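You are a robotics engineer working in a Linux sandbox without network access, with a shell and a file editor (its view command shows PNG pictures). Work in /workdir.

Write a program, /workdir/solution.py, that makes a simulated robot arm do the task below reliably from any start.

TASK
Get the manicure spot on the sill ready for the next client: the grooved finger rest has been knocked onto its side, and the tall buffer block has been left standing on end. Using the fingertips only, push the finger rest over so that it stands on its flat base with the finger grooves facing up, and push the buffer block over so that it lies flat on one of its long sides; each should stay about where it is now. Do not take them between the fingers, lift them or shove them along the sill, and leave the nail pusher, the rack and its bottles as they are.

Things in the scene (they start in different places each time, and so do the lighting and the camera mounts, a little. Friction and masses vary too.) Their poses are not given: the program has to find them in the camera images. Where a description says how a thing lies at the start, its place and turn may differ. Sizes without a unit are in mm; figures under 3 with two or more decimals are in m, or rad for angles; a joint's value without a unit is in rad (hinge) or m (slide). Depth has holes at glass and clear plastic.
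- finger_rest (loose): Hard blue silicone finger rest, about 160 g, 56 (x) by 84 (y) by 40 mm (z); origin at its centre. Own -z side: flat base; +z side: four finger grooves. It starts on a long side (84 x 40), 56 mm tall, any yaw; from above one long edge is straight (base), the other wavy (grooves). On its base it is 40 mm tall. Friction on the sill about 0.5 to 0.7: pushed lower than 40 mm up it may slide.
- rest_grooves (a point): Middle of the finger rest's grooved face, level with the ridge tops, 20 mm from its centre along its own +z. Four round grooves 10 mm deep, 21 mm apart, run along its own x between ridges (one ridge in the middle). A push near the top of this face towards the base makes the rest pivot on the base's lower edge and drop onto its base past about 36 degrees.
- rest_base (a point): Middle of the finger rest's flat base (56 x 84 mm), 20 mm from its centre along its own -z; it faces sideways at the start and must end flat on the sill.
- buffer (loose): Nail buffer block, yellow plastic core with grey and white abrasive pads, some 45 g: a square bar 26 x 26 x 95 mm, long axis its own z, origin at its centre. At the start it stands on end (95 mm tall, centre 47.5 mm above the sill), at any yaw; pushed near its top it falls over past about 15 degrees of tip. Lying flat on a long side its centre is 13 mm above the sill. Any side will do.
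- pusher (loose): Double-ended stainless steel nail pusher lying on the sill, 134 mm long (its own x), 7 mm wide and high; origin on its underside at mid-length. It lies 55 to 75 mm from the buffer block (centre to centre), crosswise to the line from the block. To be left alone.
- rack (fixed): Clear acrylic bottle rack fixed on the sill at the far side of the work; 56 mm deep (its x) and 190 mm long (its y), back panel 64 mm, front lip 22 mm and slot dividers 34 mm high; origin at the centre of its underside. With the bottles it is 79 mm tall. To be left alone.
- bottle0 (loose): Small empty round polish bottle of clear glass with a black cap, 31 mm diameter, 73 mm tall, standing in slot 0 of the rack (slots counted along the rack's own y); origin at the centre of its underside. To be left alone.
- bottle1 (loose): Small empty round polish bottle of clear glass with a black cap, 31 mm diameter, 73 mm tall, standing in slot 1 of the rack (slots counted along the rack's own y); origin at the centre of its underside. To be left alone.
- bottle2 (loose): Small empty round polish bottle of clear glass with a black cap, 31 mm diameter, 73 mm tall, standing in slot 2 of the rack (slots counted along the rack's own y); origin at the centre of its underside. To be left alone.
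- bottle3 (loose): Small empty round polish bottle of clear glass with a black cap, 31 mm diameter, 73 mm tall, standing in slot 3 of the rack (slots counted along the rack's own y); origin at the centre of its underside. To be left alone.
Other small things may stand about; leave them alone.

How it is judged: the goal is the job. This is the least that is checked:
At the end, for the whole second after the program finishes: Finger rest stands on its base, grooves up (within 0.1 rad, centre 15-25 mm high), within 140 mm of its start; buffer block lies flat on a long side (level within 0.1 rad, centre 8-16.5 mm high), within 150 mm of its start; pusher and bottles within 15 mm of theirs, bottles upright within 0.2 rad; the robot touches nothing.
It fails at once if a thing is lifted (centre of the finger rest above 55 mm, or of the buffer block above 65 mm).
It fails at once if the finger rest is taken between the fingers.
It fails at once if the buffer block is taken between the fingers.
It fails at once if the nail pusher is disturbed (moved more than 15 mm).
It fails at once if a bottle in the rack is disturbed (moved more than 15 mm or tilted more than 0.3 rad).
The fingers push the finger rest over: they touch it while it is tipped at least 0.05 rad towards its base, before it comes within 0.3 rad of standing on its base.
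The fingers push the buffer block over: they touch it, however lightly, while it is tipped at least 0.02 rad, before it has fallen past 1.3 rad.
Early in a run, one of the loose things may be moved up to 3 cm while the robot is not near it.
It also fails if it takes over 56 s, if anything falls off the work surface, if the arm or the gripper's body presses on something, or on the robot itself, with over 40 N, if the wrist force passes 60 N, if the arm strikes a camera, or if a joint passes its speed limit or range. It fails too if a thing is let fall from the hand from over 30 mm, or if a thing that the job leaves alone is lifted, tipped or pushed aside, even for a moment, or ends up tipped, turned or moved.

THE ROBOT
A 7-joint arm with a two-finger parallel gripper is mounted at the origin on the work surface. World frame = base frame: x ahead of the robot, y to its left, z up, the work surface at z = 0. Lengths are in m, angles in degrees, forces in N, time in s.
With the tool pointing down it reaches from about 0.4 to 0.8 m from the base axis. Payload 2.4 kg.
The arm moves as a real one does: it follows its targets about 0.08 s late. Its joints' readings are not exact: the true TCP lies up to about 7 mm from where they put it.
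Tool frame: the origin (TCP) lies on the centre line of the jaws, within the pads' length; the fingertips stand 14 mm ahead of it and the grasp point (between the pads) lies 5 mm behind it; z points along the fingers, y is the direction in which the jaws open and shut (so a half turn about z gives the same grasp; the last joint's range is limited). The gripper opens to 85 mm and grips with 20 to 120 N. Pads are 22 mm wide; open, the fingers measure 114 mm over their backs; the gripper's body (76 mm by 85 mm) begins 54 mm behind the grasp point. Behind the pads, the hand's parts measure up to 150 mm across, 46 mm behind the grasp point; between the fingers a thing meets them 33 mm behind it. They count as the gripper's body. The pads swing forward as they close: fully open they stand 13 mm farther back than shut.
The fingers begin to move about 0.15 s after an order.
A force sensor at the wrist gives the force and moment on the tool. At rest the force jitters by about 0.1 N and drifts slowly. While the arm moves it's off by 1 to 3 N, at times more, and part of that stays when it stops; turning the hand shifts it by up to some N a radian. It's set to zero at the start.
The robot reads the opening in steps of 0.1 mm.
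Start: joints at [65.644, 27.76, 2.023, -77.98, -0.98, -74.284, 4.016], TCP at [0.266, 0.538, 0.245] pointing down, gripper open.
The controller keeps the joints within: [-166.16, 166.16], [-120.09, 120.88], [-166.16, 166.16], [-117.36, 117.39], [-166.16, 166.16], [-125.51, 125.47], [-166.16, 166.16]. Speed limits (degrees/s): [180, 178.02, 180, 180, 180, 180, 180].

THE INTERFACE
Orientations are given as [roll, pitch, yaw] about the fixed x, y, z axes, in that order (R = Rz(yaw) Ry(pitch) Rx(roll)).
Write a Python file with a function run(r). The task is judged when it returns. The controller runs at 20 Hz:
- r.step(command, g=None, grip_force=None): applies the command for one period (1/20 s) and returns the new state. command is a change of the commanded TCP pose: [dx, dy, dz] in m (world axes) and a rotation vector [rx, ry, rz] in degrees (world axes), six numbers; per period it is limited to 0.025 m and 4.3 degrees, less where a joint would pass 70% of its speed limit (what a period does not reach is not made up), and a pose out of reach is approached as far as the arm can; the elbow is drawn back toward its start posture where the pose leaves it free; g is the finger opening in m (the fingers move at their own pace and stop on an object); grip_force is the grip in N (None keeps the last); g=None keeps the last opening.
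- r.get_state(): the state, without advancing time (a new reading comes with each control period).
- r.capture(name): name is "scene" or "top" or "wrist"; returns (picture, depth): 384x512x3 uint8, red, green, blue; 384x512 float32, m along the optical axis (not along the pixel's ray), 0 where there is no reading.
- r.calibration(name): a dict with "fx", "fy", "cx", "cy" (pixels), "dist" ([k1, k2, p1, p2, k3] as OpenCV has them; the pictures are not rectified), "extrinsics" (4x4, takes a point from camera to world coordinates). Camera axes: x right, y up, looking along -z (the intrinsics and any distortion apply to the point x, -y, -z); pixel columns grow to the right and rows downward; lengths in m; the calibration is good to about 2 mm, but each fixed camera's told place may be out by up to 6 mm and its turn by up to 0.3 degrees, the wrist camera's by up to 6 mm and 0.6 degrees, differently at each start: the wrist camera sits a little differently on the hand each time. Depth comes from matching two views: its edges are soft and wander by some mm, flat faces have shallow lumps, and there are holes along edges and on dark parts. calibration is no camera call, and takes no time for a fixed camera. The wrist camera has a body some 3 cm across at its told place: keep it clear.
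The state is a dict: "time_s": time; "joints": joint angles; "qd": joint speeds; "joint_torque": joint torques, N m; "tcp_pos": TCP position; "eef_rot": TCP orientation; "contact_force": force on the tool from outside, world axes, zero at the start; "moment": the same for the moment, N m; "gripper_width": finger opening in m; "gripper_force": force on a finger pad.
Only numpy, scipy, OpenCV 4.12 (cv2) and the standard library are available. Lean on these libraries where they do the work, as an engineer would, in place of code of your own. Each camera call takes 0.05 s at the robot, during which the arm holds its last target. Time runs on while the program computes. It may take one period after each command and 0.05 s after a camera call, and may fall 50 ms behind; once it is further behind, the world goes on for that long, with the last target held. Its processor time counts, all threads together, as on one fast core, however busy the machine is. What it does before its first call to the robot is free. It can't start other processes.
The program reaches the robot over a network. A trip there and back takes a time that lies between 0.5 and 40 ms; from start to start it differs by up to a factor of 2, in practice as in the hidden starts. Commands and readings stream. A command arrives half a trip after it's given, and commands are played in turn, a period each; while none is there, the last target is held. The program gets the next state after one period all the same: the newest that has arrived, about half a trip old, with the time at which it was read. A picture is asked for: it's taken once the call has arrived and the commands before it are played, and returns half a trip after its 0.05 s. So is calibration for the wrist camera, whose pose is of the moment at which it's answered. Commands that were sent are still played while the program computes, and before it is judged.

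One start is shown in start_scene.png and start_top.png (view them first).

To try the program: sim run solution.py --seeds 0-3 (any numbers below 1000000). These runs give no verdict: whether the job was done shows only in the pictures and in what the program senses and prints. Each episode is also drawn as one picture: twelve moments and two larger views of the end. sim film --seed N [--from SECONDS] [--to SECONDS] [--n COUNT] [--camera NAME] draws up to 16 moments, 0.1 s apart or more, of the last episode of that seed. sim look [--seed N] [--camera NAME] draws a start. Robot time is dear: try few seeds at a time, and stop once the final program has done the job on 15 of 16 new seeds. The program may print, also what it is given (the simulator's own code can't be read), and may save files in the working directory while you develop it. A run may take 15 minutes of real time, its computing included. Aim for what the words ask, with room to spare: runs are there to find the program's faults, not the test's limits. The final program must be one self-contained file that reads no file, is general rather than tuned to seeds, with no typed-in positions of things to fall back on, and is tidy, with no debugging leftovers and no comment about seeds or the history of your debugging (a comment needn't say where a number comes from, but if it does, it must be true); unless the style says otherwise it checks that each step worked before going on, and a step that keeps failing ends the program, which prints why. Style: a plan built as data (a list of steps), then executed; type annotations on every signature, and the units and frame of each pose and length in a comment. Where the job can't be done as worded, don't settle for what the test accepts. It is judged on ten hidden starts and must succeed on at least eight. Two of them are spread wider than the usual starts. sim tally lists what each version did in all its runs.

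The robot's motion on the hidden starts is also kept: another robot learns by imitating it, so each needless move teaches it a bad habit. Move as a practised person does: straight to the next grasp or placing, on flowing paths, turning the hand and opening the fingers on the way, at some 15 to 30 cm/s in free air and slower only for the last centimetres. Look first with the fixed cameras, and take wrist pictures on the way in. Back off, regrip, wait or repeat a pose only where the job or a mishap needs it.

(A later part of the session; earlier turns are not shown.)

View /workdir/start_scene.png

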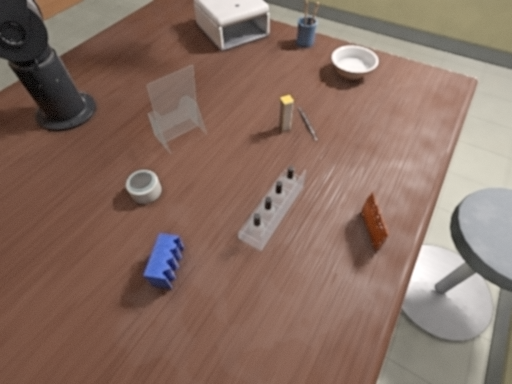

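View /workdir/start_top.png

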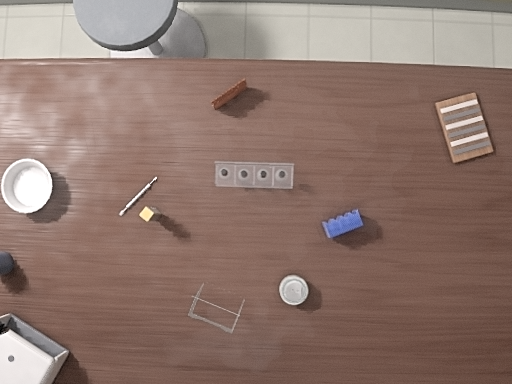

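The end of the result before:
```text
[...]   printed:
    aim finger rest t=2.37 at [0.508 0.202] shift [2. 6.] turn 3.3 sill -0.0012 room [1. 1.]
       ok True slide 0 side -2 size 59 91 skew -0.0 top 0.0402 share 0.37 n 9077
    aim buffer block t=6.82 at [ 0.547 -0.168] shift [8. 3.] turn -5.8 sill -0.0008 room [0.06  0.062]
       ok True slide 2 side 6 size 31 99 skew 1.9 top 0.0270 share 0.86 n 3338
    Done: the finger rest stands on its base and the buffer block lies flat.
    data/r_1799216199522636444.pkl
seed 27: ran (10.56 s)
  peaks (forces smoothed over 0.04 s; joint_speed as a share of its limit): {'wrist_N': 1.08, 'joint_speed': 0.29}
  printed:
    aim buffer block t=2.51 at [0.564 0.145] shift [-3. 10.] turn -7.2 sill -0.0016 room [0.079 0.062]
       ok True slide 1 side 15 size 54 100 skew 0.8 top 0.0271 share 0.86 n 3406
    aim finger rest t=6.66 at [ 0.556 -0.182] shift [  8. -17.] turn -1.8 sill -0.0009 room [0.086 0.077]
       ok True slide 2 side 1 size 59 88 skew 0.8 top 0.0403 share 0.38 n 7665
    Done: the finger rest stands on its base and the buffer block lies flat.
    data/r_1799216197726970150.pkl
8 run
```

```bash
cd /workdir; python3 marg.py 'data/r*.pkl' | cut -c1-200; python3 - <<'E'
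import pickle,glob,cv2,numpy as np
rows=[]
for f in sorted(glob.glob('data/r_*')):
    d=pickle.load(open(f,'rb'));w=[c[1][0][...,::-1] for c in d['caps'] if c[0]!='scene'][:5]
    rows.append(cv2.resize(np.hstack(w),(1600,240),interpolation=cv2.INTER_AREA))
cv2.imwrite('m.png',np.vstack(rows))
E
cat solution.py dbg_tail.py > inj.py; cat >> inj.py <<'E'
_push=push; _n=[0]
def push(arm,job):
    _n[0]+=1
    if _n[0]==1:
        g=job.sighting; job.sighting=Sighting(g.centre,g.sill+.035,g.headings); _push(arm,job); job.sighting=g
    else: _push(arm,job)
_find=find_standing; _k=[0]
def find_standing(view,thing,near=None):
    if near is not None and thing is BUFFER and _k[0]==0: _k[0]=1; return None
    return _find(view,thing,near)
E
sim run inj.py --seeds 25-25
```

View /workdir/m.png

```text
85361 finger top tint [ 82 103] size 40x85 n473 wav 0.009/0.248 head 48 | wrist tint [84 93] size 41x87 n6293 wav 0.151/3.192 head 51 mount [-1.1  0.8 -4.2] c [612.8 193. ] flat [0, 1]
85361 buffer top tint [41 57] size 20x24 n85 | wrist tint [33 35] size 24x26 n1332 mount [-1.2  0.7 -4.3] c [ 567.  -155.2] flat [0, 1]
19124 buffer top tint [38 57] size 22x23 n90 | wrist tint [41 43] size 25x25 n1303 mount [ 0.3  0.5 -2.3] c [553.8 167.3] flat [0, 1]
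19124 finger top tint [49 54] size 37x84 n443 wav 0.025/0.135 head 178 | wrist tint [75 83] size 42x86 n5755 wav 0.130/3.073 head 177 mount [ 0.4  0.4 -2.4] c [ 553.2 -237.4] flat [0, 1]
19868 finger top tint [60 78] size 37x82 n465 wav 0.034/0.223 head 37 | wrist tint [78 87] size 40x86 n6231 wav 0.010/3.330 head 36 mount [ 2.   0.4 -1.8] c [604.4 230.7] flat [0, 1]
19868 buffer top tint [35 52] size 22x23 n89 | wrist tint [42 44] size 25x26 n1288 mount [ 2.   0.4 -1.5] c [ 551.6 -208.3] flat [0, 1]
49767 buffer top tint [43 51] size 21x22 n86 | wrist tint [49 51] size 26x26 n1270 mount [-2.6  0.8  2.3] c [531.2 186. ] flat [0, 1]
49767 finger top tint [74 94] size 40x86 n516 wav 0.020/0.228 head -116 | wrist tint [ 97 102] size 40x86 n6546 wav 0.134/3.527 head -114 mount [-2.5  0.7  1.9] c [ 600.3 -148.8] flat [0, 1]
98069 buffer top tint [46 59] size 20x22 n73 | wrist tint [33 37] size 26x26 n1237 mount [ 4.5 -4.3  1.1] c [506.5 224.2] flat [0, 1]
98069 finger top tint [55 66] size 36x85 n481 wav 0.038/0.171 head 175 | wrist tint [74 86] size 41x68 n4132 wav 0.393/1.539 head 174 mount [ 4.5 -4.3  1.3] c [ 571.9 -239.6] flat [0, 1]
64292 finger top tint [40 57] size 39x84 n481 wav 0.026/0.203 head 129 | wrist tint [75 87] size 44x87 n6780 wav 0.178/3.747 head 129 mount [-2.8 -3.5 -0.7] c [540.5 172.6] flat [0, 1]
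64292 buffer top tint [38 48] size 22x26 n97 | wrist tint [40 42] size 25x26 n1297 mount [-2.8 -3.5 -0.9] c [ 547.7 -254.6] flat [0, 1]
70150 buffer top tint [33 49] size 21x22 n91 | wrist tint [56 59] size 26x27 n1285 mount [0.3 3.6 1.6] c [560.8 155.1] flat [0, 1]
70150 finger top tint [72 91] size 39x86 n486 wav 0.027/0.199 head 110 | wrist tint [87 96] size 41x87 n5847 wav 0.007/3.157 head 108 mount [0.3 3.4 2.2] c [ 564.1 -199.3] flat [0, 1]
36444 finger top tint [65 91] size 39x85 n474 wav 0.024/0.177 head -110 | wrist tint [84 94] size 40x86 n6354 wav 0.128/3.198 head -106 mount [-4.4 -0.9 -1.9] c [510.6 207.7] flat [0, 1]
36444 buffer top tint [48 61] size 21x23 n82 | wrist tint [22 23] size 26x26 n1372 mount [-4.3 -0.9 -2.4] c [ 554.9 -164.7] flat [0, 1]
seed 25: ran (16.24 s)
  peaks (forces smoothed over 0.04 s; joint_speed as a share of its limit): {'wrist_N': 1.58, 'joint_speed': 0.15}
  printed:
    aim finger rest t=2.66 at [0.536 0.166] shift [4. 6.] turn 0.4 sill -0.0002 room [0.101 0.083]
       ok False slide -41 side 5 size 32 97 skew -0.3 top 0.0497 share 0.73 n 229
       ok False slide -41 side 4 size 32 96 skew -0.4 top 0.0497 share 0.66 n 213
       ok False slide -42 side 2 size 33 91 skew -0.3 top 0.0496 share 0.74 n 241
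    Trying again (finger rest, confirm: it does not lie as it should).
    aim finger rest t=6.78 at [0.541 0.173] shift [-1. -1.] turn -0.2 sill -0.0004 room [0.101 0.084]
       ok True slide 1 side 0 size 60 88 skew 0.6 top 0.0403 share 0.38 n 8160
    Trying again (buffer block, aim: the wrist camera does not find it standing).
    aim buffer block t=12.63 at [ 0.548 -0.254] shift [-0. -1.] turn -0.5 sill -0.0016 room [0.061 0.062]
       ok True slide -2 side -1 size 31 100 skew 0.5 top 0.0270 share 0.85 n 3428
    Done: the finger rest stands on its base and the buffer block lies flat.
    data/r_1799216244718691621.pkl
seed 25 drawn, picture: /workdir/pics/film_24_25.png
1 run
```

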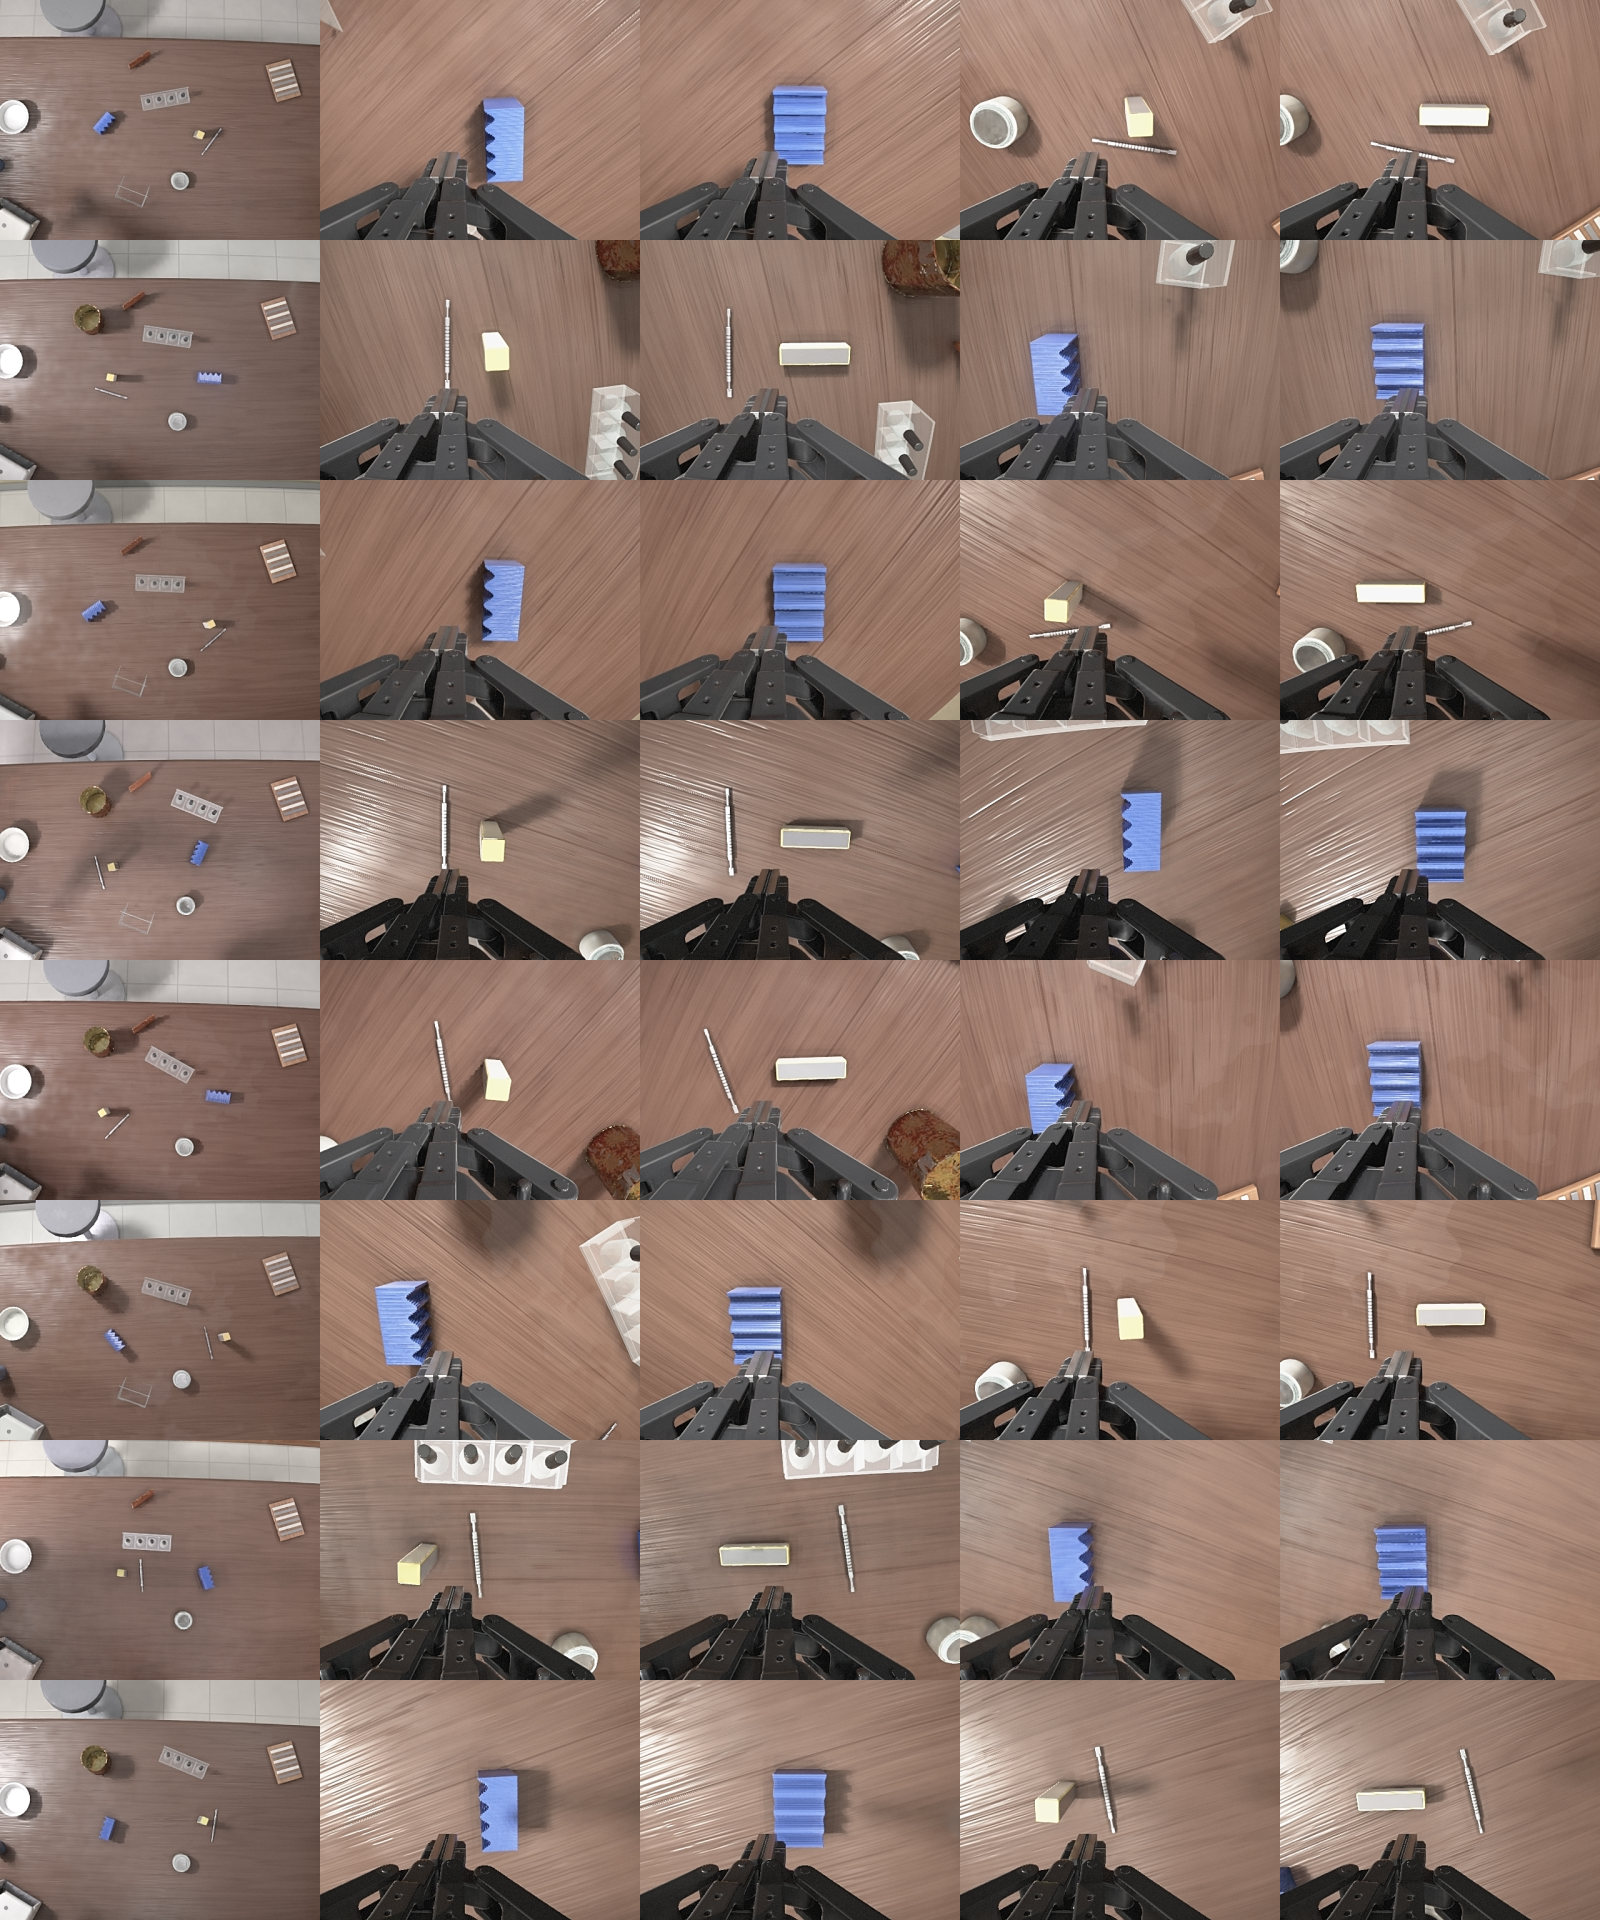

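```bash
cd /workdir; sim run solution.py --seeds 1000-1007 | tee f1.log | grep -v drawn; sim run solution.py --seeds 1008-1015 | tee f2.log | grep -v drawn
python3 - <<'E'
import re,cv2,numpy as np
fs=re.findall(r'picture: (\S+)',open('f1.log').read()+open('f2.log').read())
for k in(0,1):
    t=[]
    for f in fs[8*k:8*k+8]:
        im=cv2.imread(f);a=np.vstack([im[0:225,0:300],im[450:675,900:1200]]);t.append(np.hstack([a,im[675:,600:]]))
    cv2.imwrite(f'end{k}.png',np.vstack([np.hstack(t[i:i+2]) for i in range(0,8,2)]))
E
```

View /workdir/end0.png

View /workdir/end1.png

```text
seed 1000: ran (10.92 s, 0.11 s of it while the program computed)
  peaks (forces smoothed over 0.04 s; joint_speed as a share of its limit): {'wrist_N': 1.32, 'joint_speed': 0.24}
  printed:
    Done: the finger rest stands on its base and the buffer block lies flat.
seed 1001: ran (10.63 s, 0.12 s of it while the program computed)
  peaks (forces smoothed over 0.04 s; joint_speed as a share of its limit): {'wrist_N': 1.14, 'joint_speed': 0.15}
  printed:
    Done: the finger rest stands on its base and the buffer block lies flat.
seed 1002: ran (10.56 s, 0.14 s of it while the program computed)
  peaks (forces smoothed over 0.04 s; joint_speed as a share of its limit): {'wrist_N': 1.16, 'joint_speed': 0.52}
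  printed:
    Done: the finger rest stands on its base and the buffer block lies flat.
seed 1003: ran (10.13 s, 0.12 s of it while the program computed)
  peaks (forces smoothed over 0.04 s; joint_speed as a share of its limit): {'wrist_N': 3.01, 'joint_speed': 0.23}
  printed:
    Done: the finger rest stands on its base and the buffer block lies flat.
seed 1004: ran (10.56 s)
  peaks (forces smoothed over 0.04 s; joint_speed as a share of its limit): {'wrist_N': 1.07, 'joint_speed': 0.17}
  printed:
    Done: the finger rest stands on its base and the buffer block lies flat.
seed 1005: ran (10.36 s)
  peaks (forces smoothed over 0.04 s; joint_speed as a share of its limit): {'wrist_N': 1.11, 'joint_speed': 0.27}
  printed:
    Done: the finger rest stands on its base and the buffer block lies flat.
seed 1006: ran (10.87 s, 0.05 s of it while the program computed)
  peaks (forces smoothed over 0.04 s; joint_speed as a share of its limit): {'wrist_N': 1.09, 'joint_speed': 0.15}
  printed:
    Done: the finger rest stands on its base and the buffer block lies flat.
seed 1007: ran (10.42 s)
  peaks (forces smoothed over 0.04 s; joint_speed as a share of its limit): {'wrist_N': 1.08, 'joint_speed': 0.31}
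  printed:
    Done: the finger rest stands on its base and the buffer block lies flat.
8 run
seed 1008: ran (9.92 s, 0.16 s of it while the program computed)
  peaks (forces smoothed over 0.04 s; joint_speed as a share of its limit): {'wrist_N': 1.13, 'joint_speed': 0.33}
  printed:
    Done: the finger rest stands on its base and the buffer block lies flat.
seed 1009: ran (10.72 s, 0.11 s of it while the program computed)
  peaks (forces smoothed over 0.04 s; joint_speed as a share of its limit): {'wrist_N': 1.1, 'joint_speed': 0.48}
  printed:
    Done: the finger rest stands on its base and the buffer block lies flat.
seed 1010: ran (10.12 s, 0.05 s of it while the program computed)
  peaks (forces smoothed over 0.04 s; joint_speed as a share of its limit): {'wrist_N': 1.09, 'joint_speed': 0.42}
  printed:
    Done: the finger rest stands on its base and the buffer block lies flat.
seed 1011: ran (10.87 s, 0.05 s of it while the program computed)
  peaks (forces smoothed over 0.04 s; joint_speed as a share of its limit): {'wrist_N': 1.15, 'joint_speed': 0.3}
  printed:
    Done: the finger rest stands on its base and the buffer block lies flat.
seed 1012: ran (10.02 s, 0.05 s of it while the program computed)
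  peaks (forces smoothed over 0.04 s; joint_speed as a share of its limit): {'wrist_N': 1.14, 'joint_speed': 0.27}
  printed:
    Done: the finger rest stands on its base and the buffer block lies flat.
seed 1013: ran (10.72 s)
  peaks (forces smoothed over 0.04 s; joint_speed as a share of its limit): {'wrist_N': 1.23, 'joint_speed': 0.2}
  printed:
    Done: the finger rest stands on its base and the buffer block lies flat.
seed 1014: ran (10.66 s)
  peaks (forces smoothed over 0.04 s; joint_speed as a share of its limit): {'wrist_N': 1.06, 'joint_speed': 0.26}
  printed:
    Done: the finger rest stands on its base and the buffer block lies flat.
seed 1015: ran (10.46 s, 0.18 s of it while the program computed)
  peaks (forces smoothed over 0.04 s; joint_speed as a share of its limit): {'wrist_N': 1.09, 'joint_speed': 0.21}
  printed:
    Done: the finger rest stands on its base and the buffer block lies flat.
8 run
```

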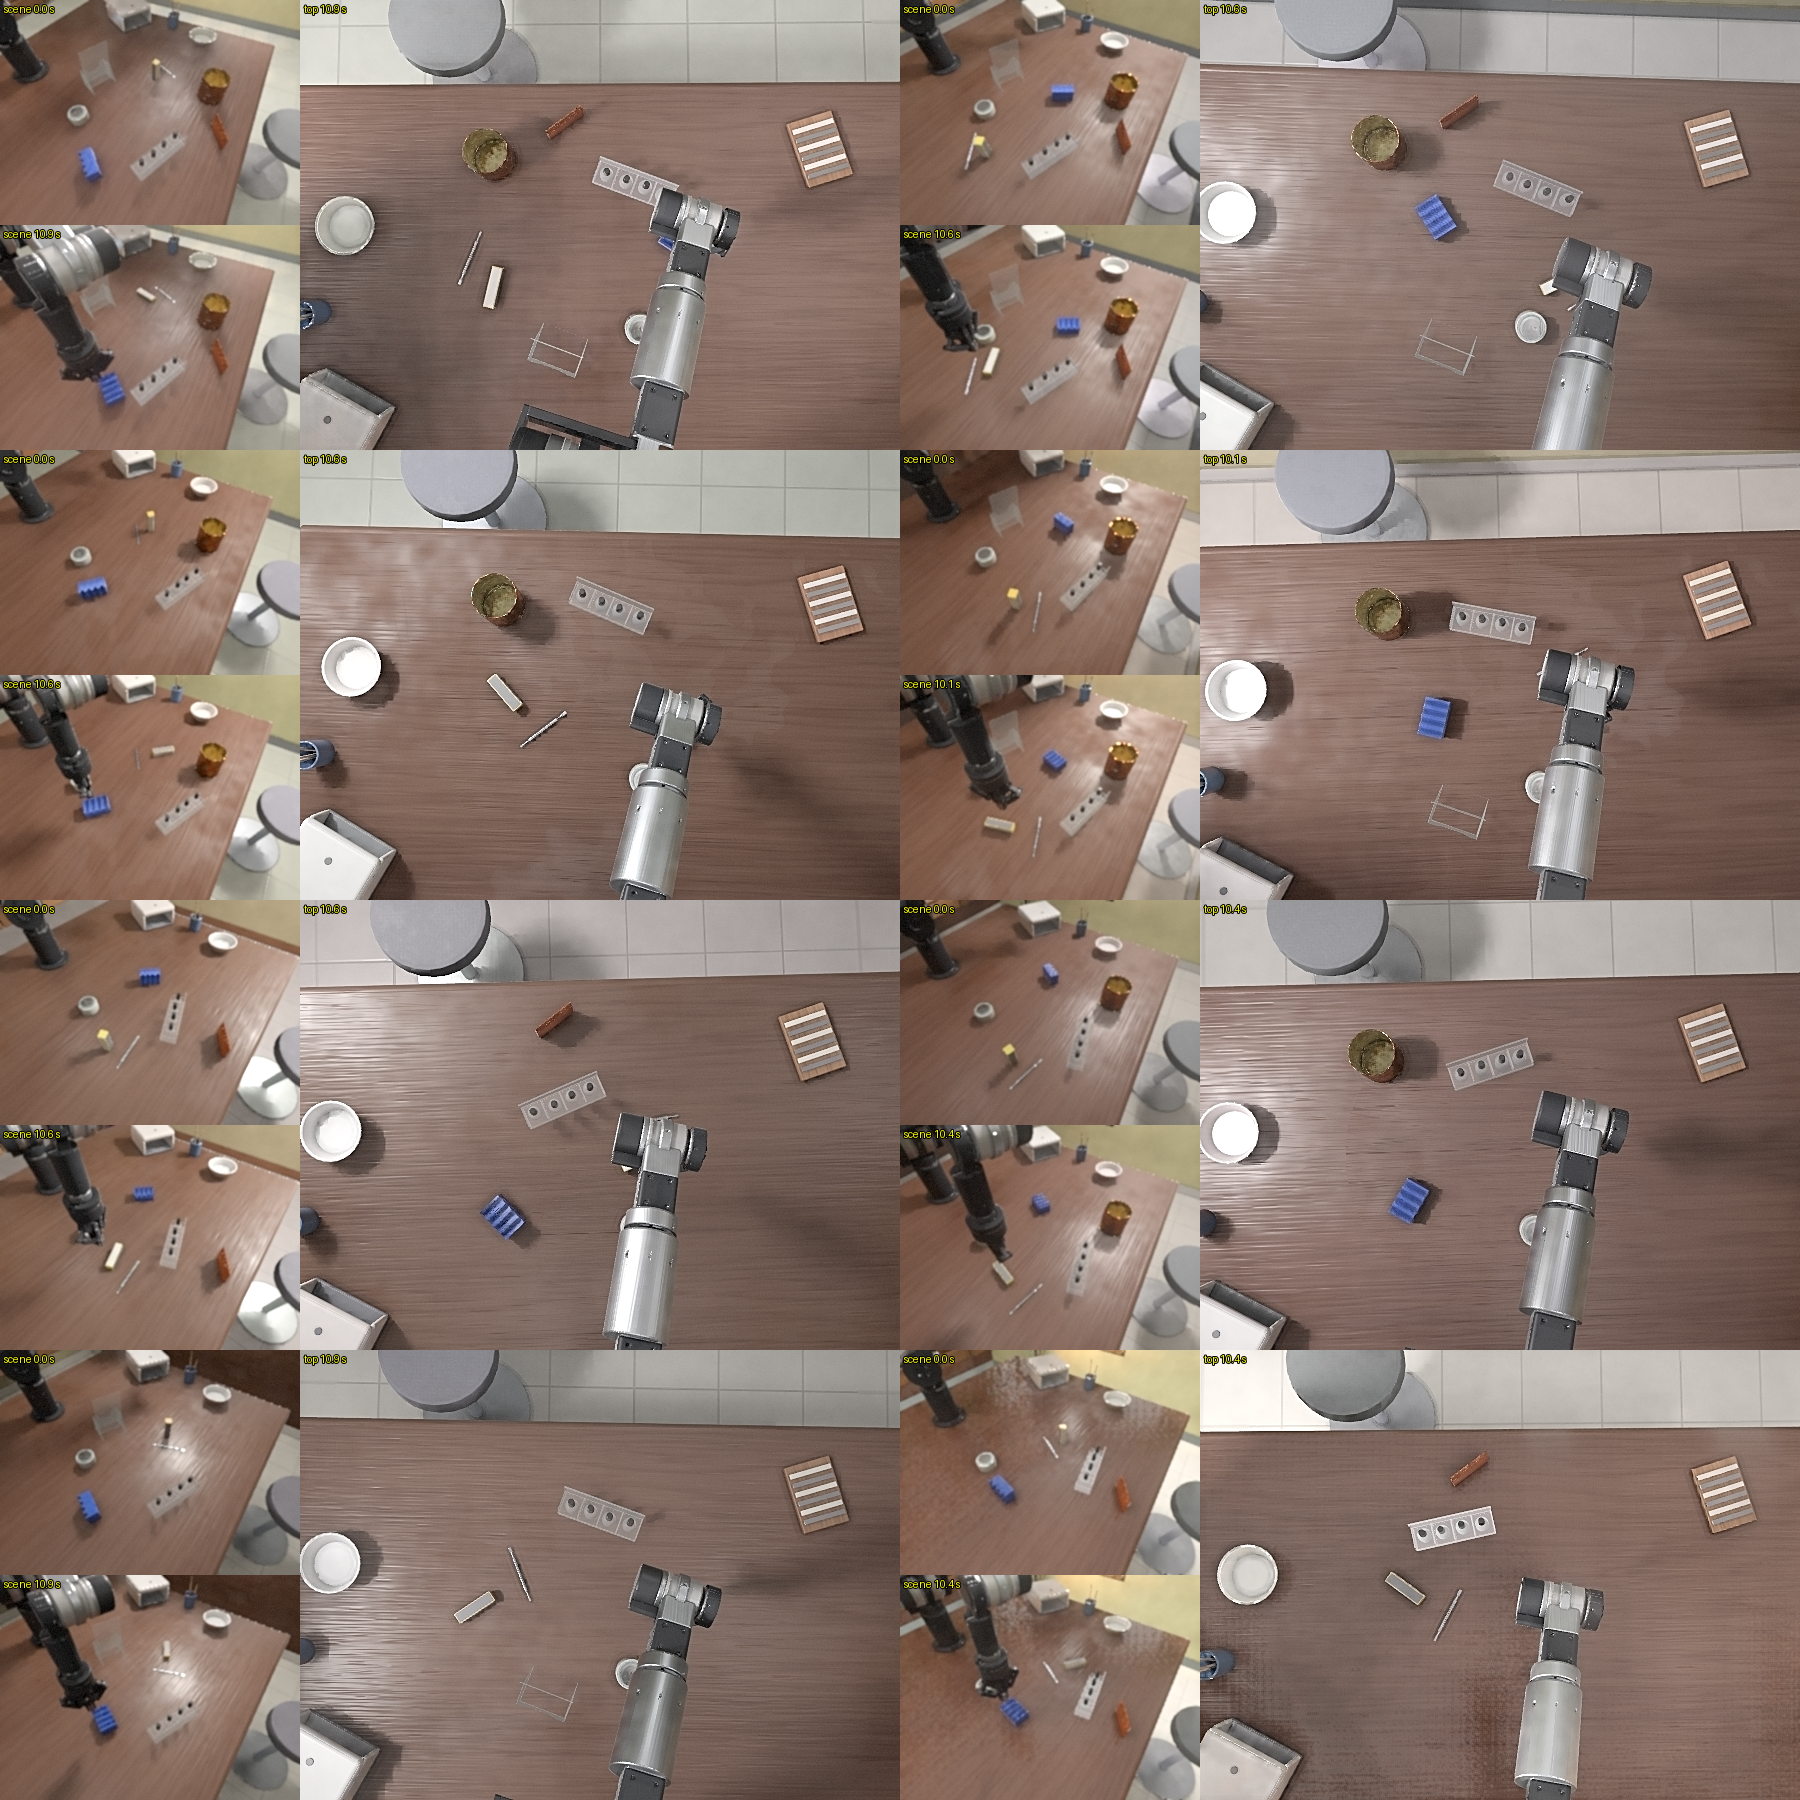

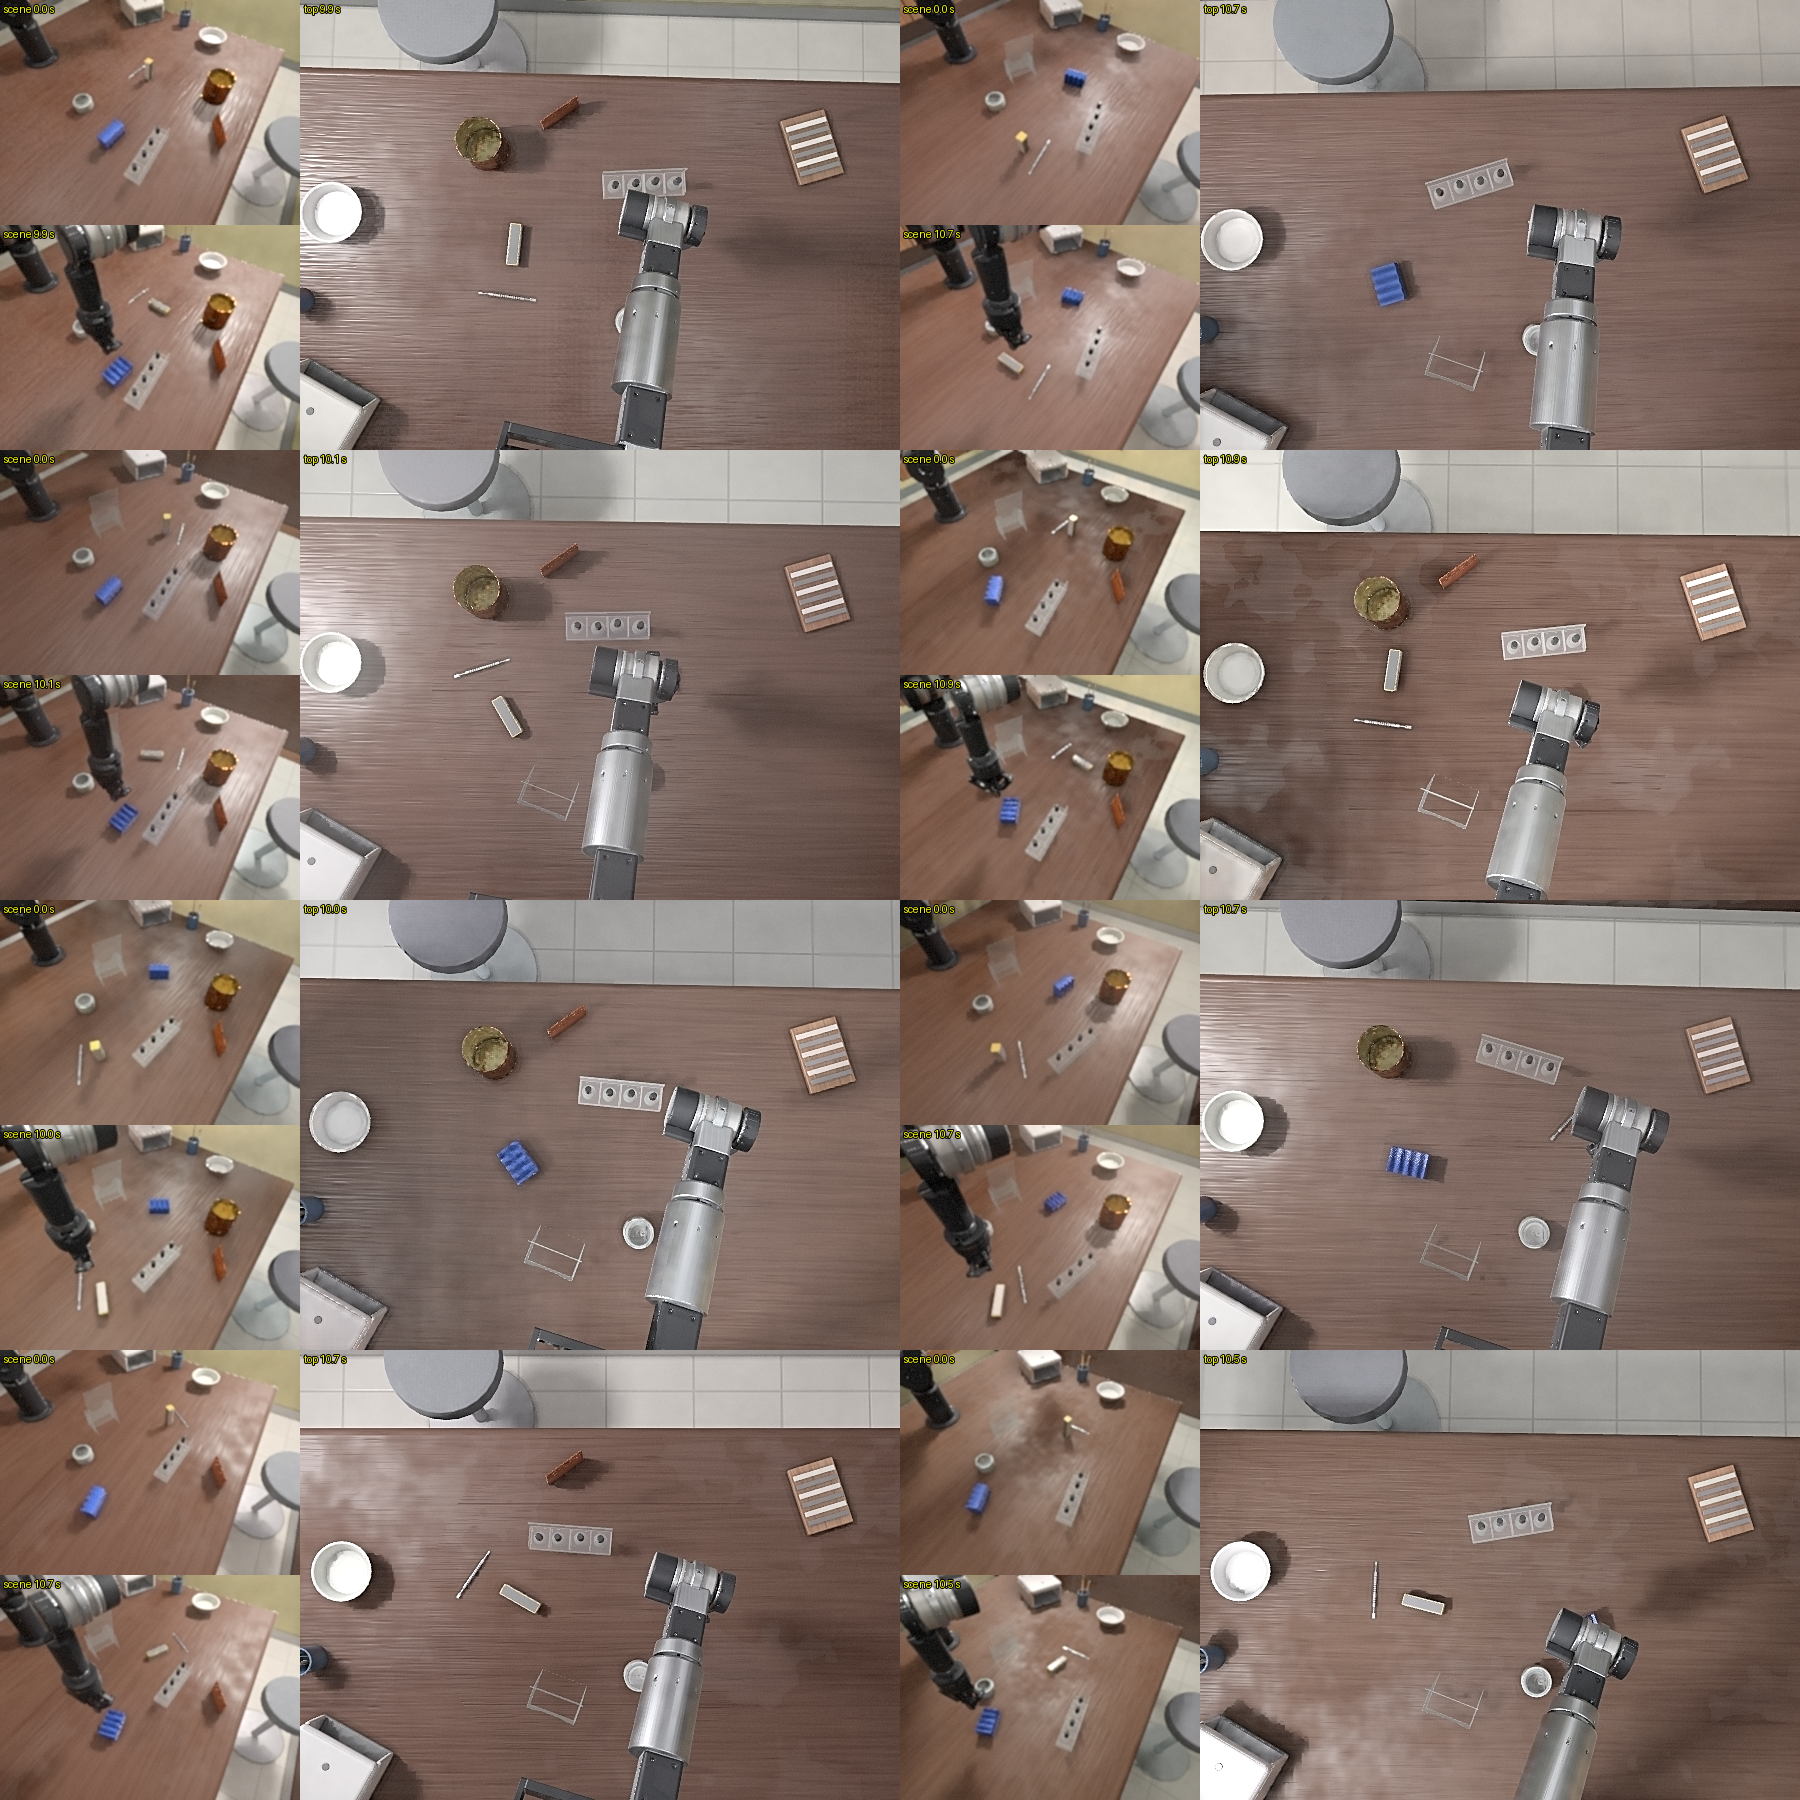

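```bash
cd /workdir; sim film --seed 1003 --from 2.0 --to 5.0 --n 16 --camera wrist; cp $(ls -t pics/part_*1003* | head -1) a.png; sim film --seed 1003 --from 6.4 --to 9.4 --n 16 --camera scene;  cp $(ls -t pics/part_*1003* | head -1) b.png; sim tally
```

View /workdir/a.png

View /workdir/b.png

```text
picture: /workdir/pics/part_1_1003.png
picture: /workdir/pics/part_2_1003.png
version 1, grab.py: 6 runs, on seeds 1-6; peak wrist force 0 N, highest fall 0 mm, largest shift of a thing to be left alone 0 mm
version 2, exp.py: 4 runs, on seeds 7-10; peak wrist force 1 N, highest fall 0 mm, largest shift of a thing to be left alone 0 mm
version 3, exp2.py: 2 runs, on seeds 7,9; peak wrist force 10 N, highest fall 0 mm, largest shift of a thing to be left alone 0 mm
version 4, dbg.py: 3 runs, on seeds 1-3; peak wrist force 1 N, highest fall 15 mm, largest shift of a thing to be left alone 0 mm
version 5, dbg.py: 8 runs, on seeds 20-27; peak wrist force 2 N, highest fall 14 mm, largest shift of a thing to be left alone 0 mm
version 6, inj.py: 1 runs, on seeds 25; peak wrist force 2 N, highest fall 16 mm, largest shift of a thing to be left alone 0 mm
version 7, solution.py as it stands: 16 runs, on seeds 1000-1015; peak wrist force 3 N, highest fall 16 mm, largest shift of a thing to be left alone 0 mm
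```

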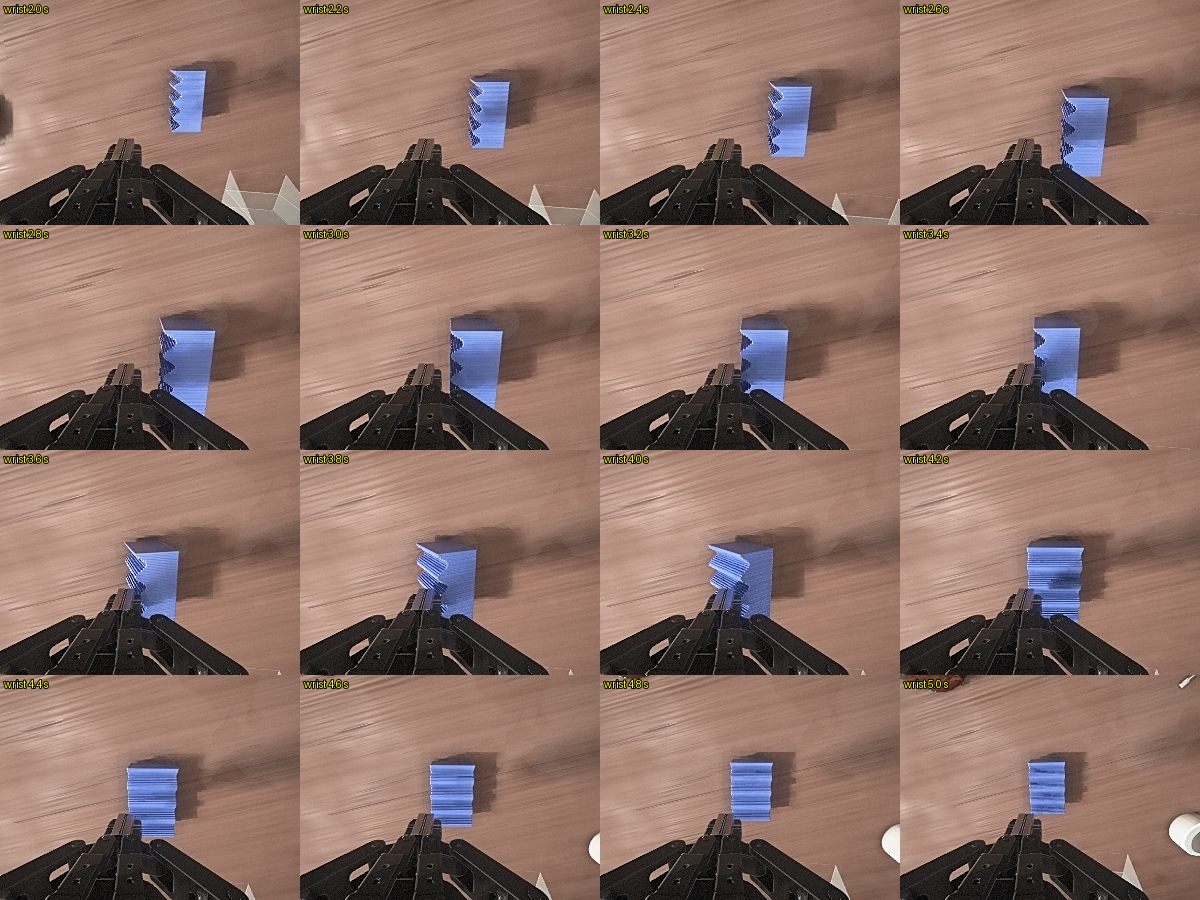

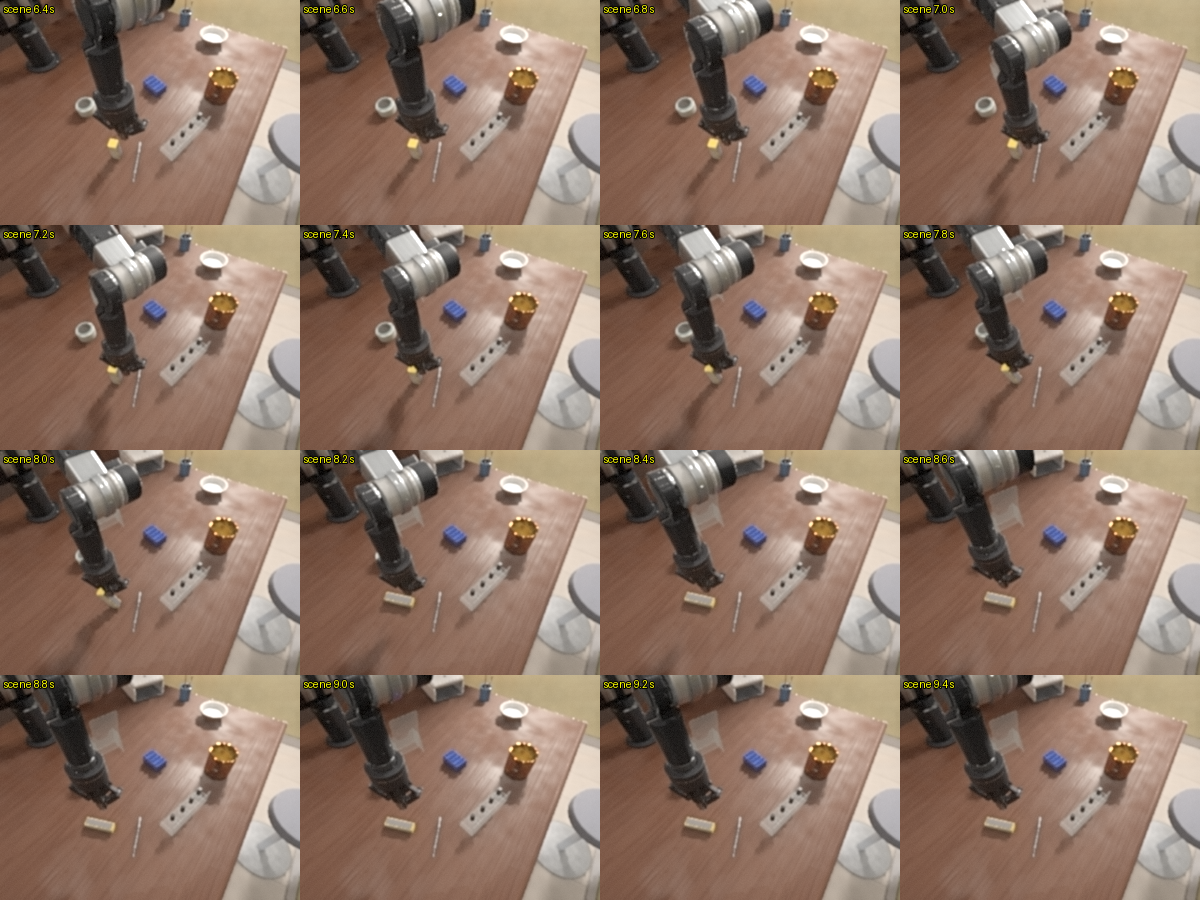

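```bash
cd /workdir; mkdir -p dev; mv data old a.png b.png m.png end?.png f?.log dbg*.py inj.py exp*.py grab.py gt.py marg.py off.py plot.py v?.py viz.py dev/; rm -rf __pycache__; ls; sim tally | tail -1
```

```text
dev
pics
solution.py
start_scene.png
start_top.png
version 7, solution.py as it stands: 16 runs, on seeds 1000-1015; peak wrist force 3 N, highest fall 16 mm, largest shift of a thing to be left alone 0 mm
```

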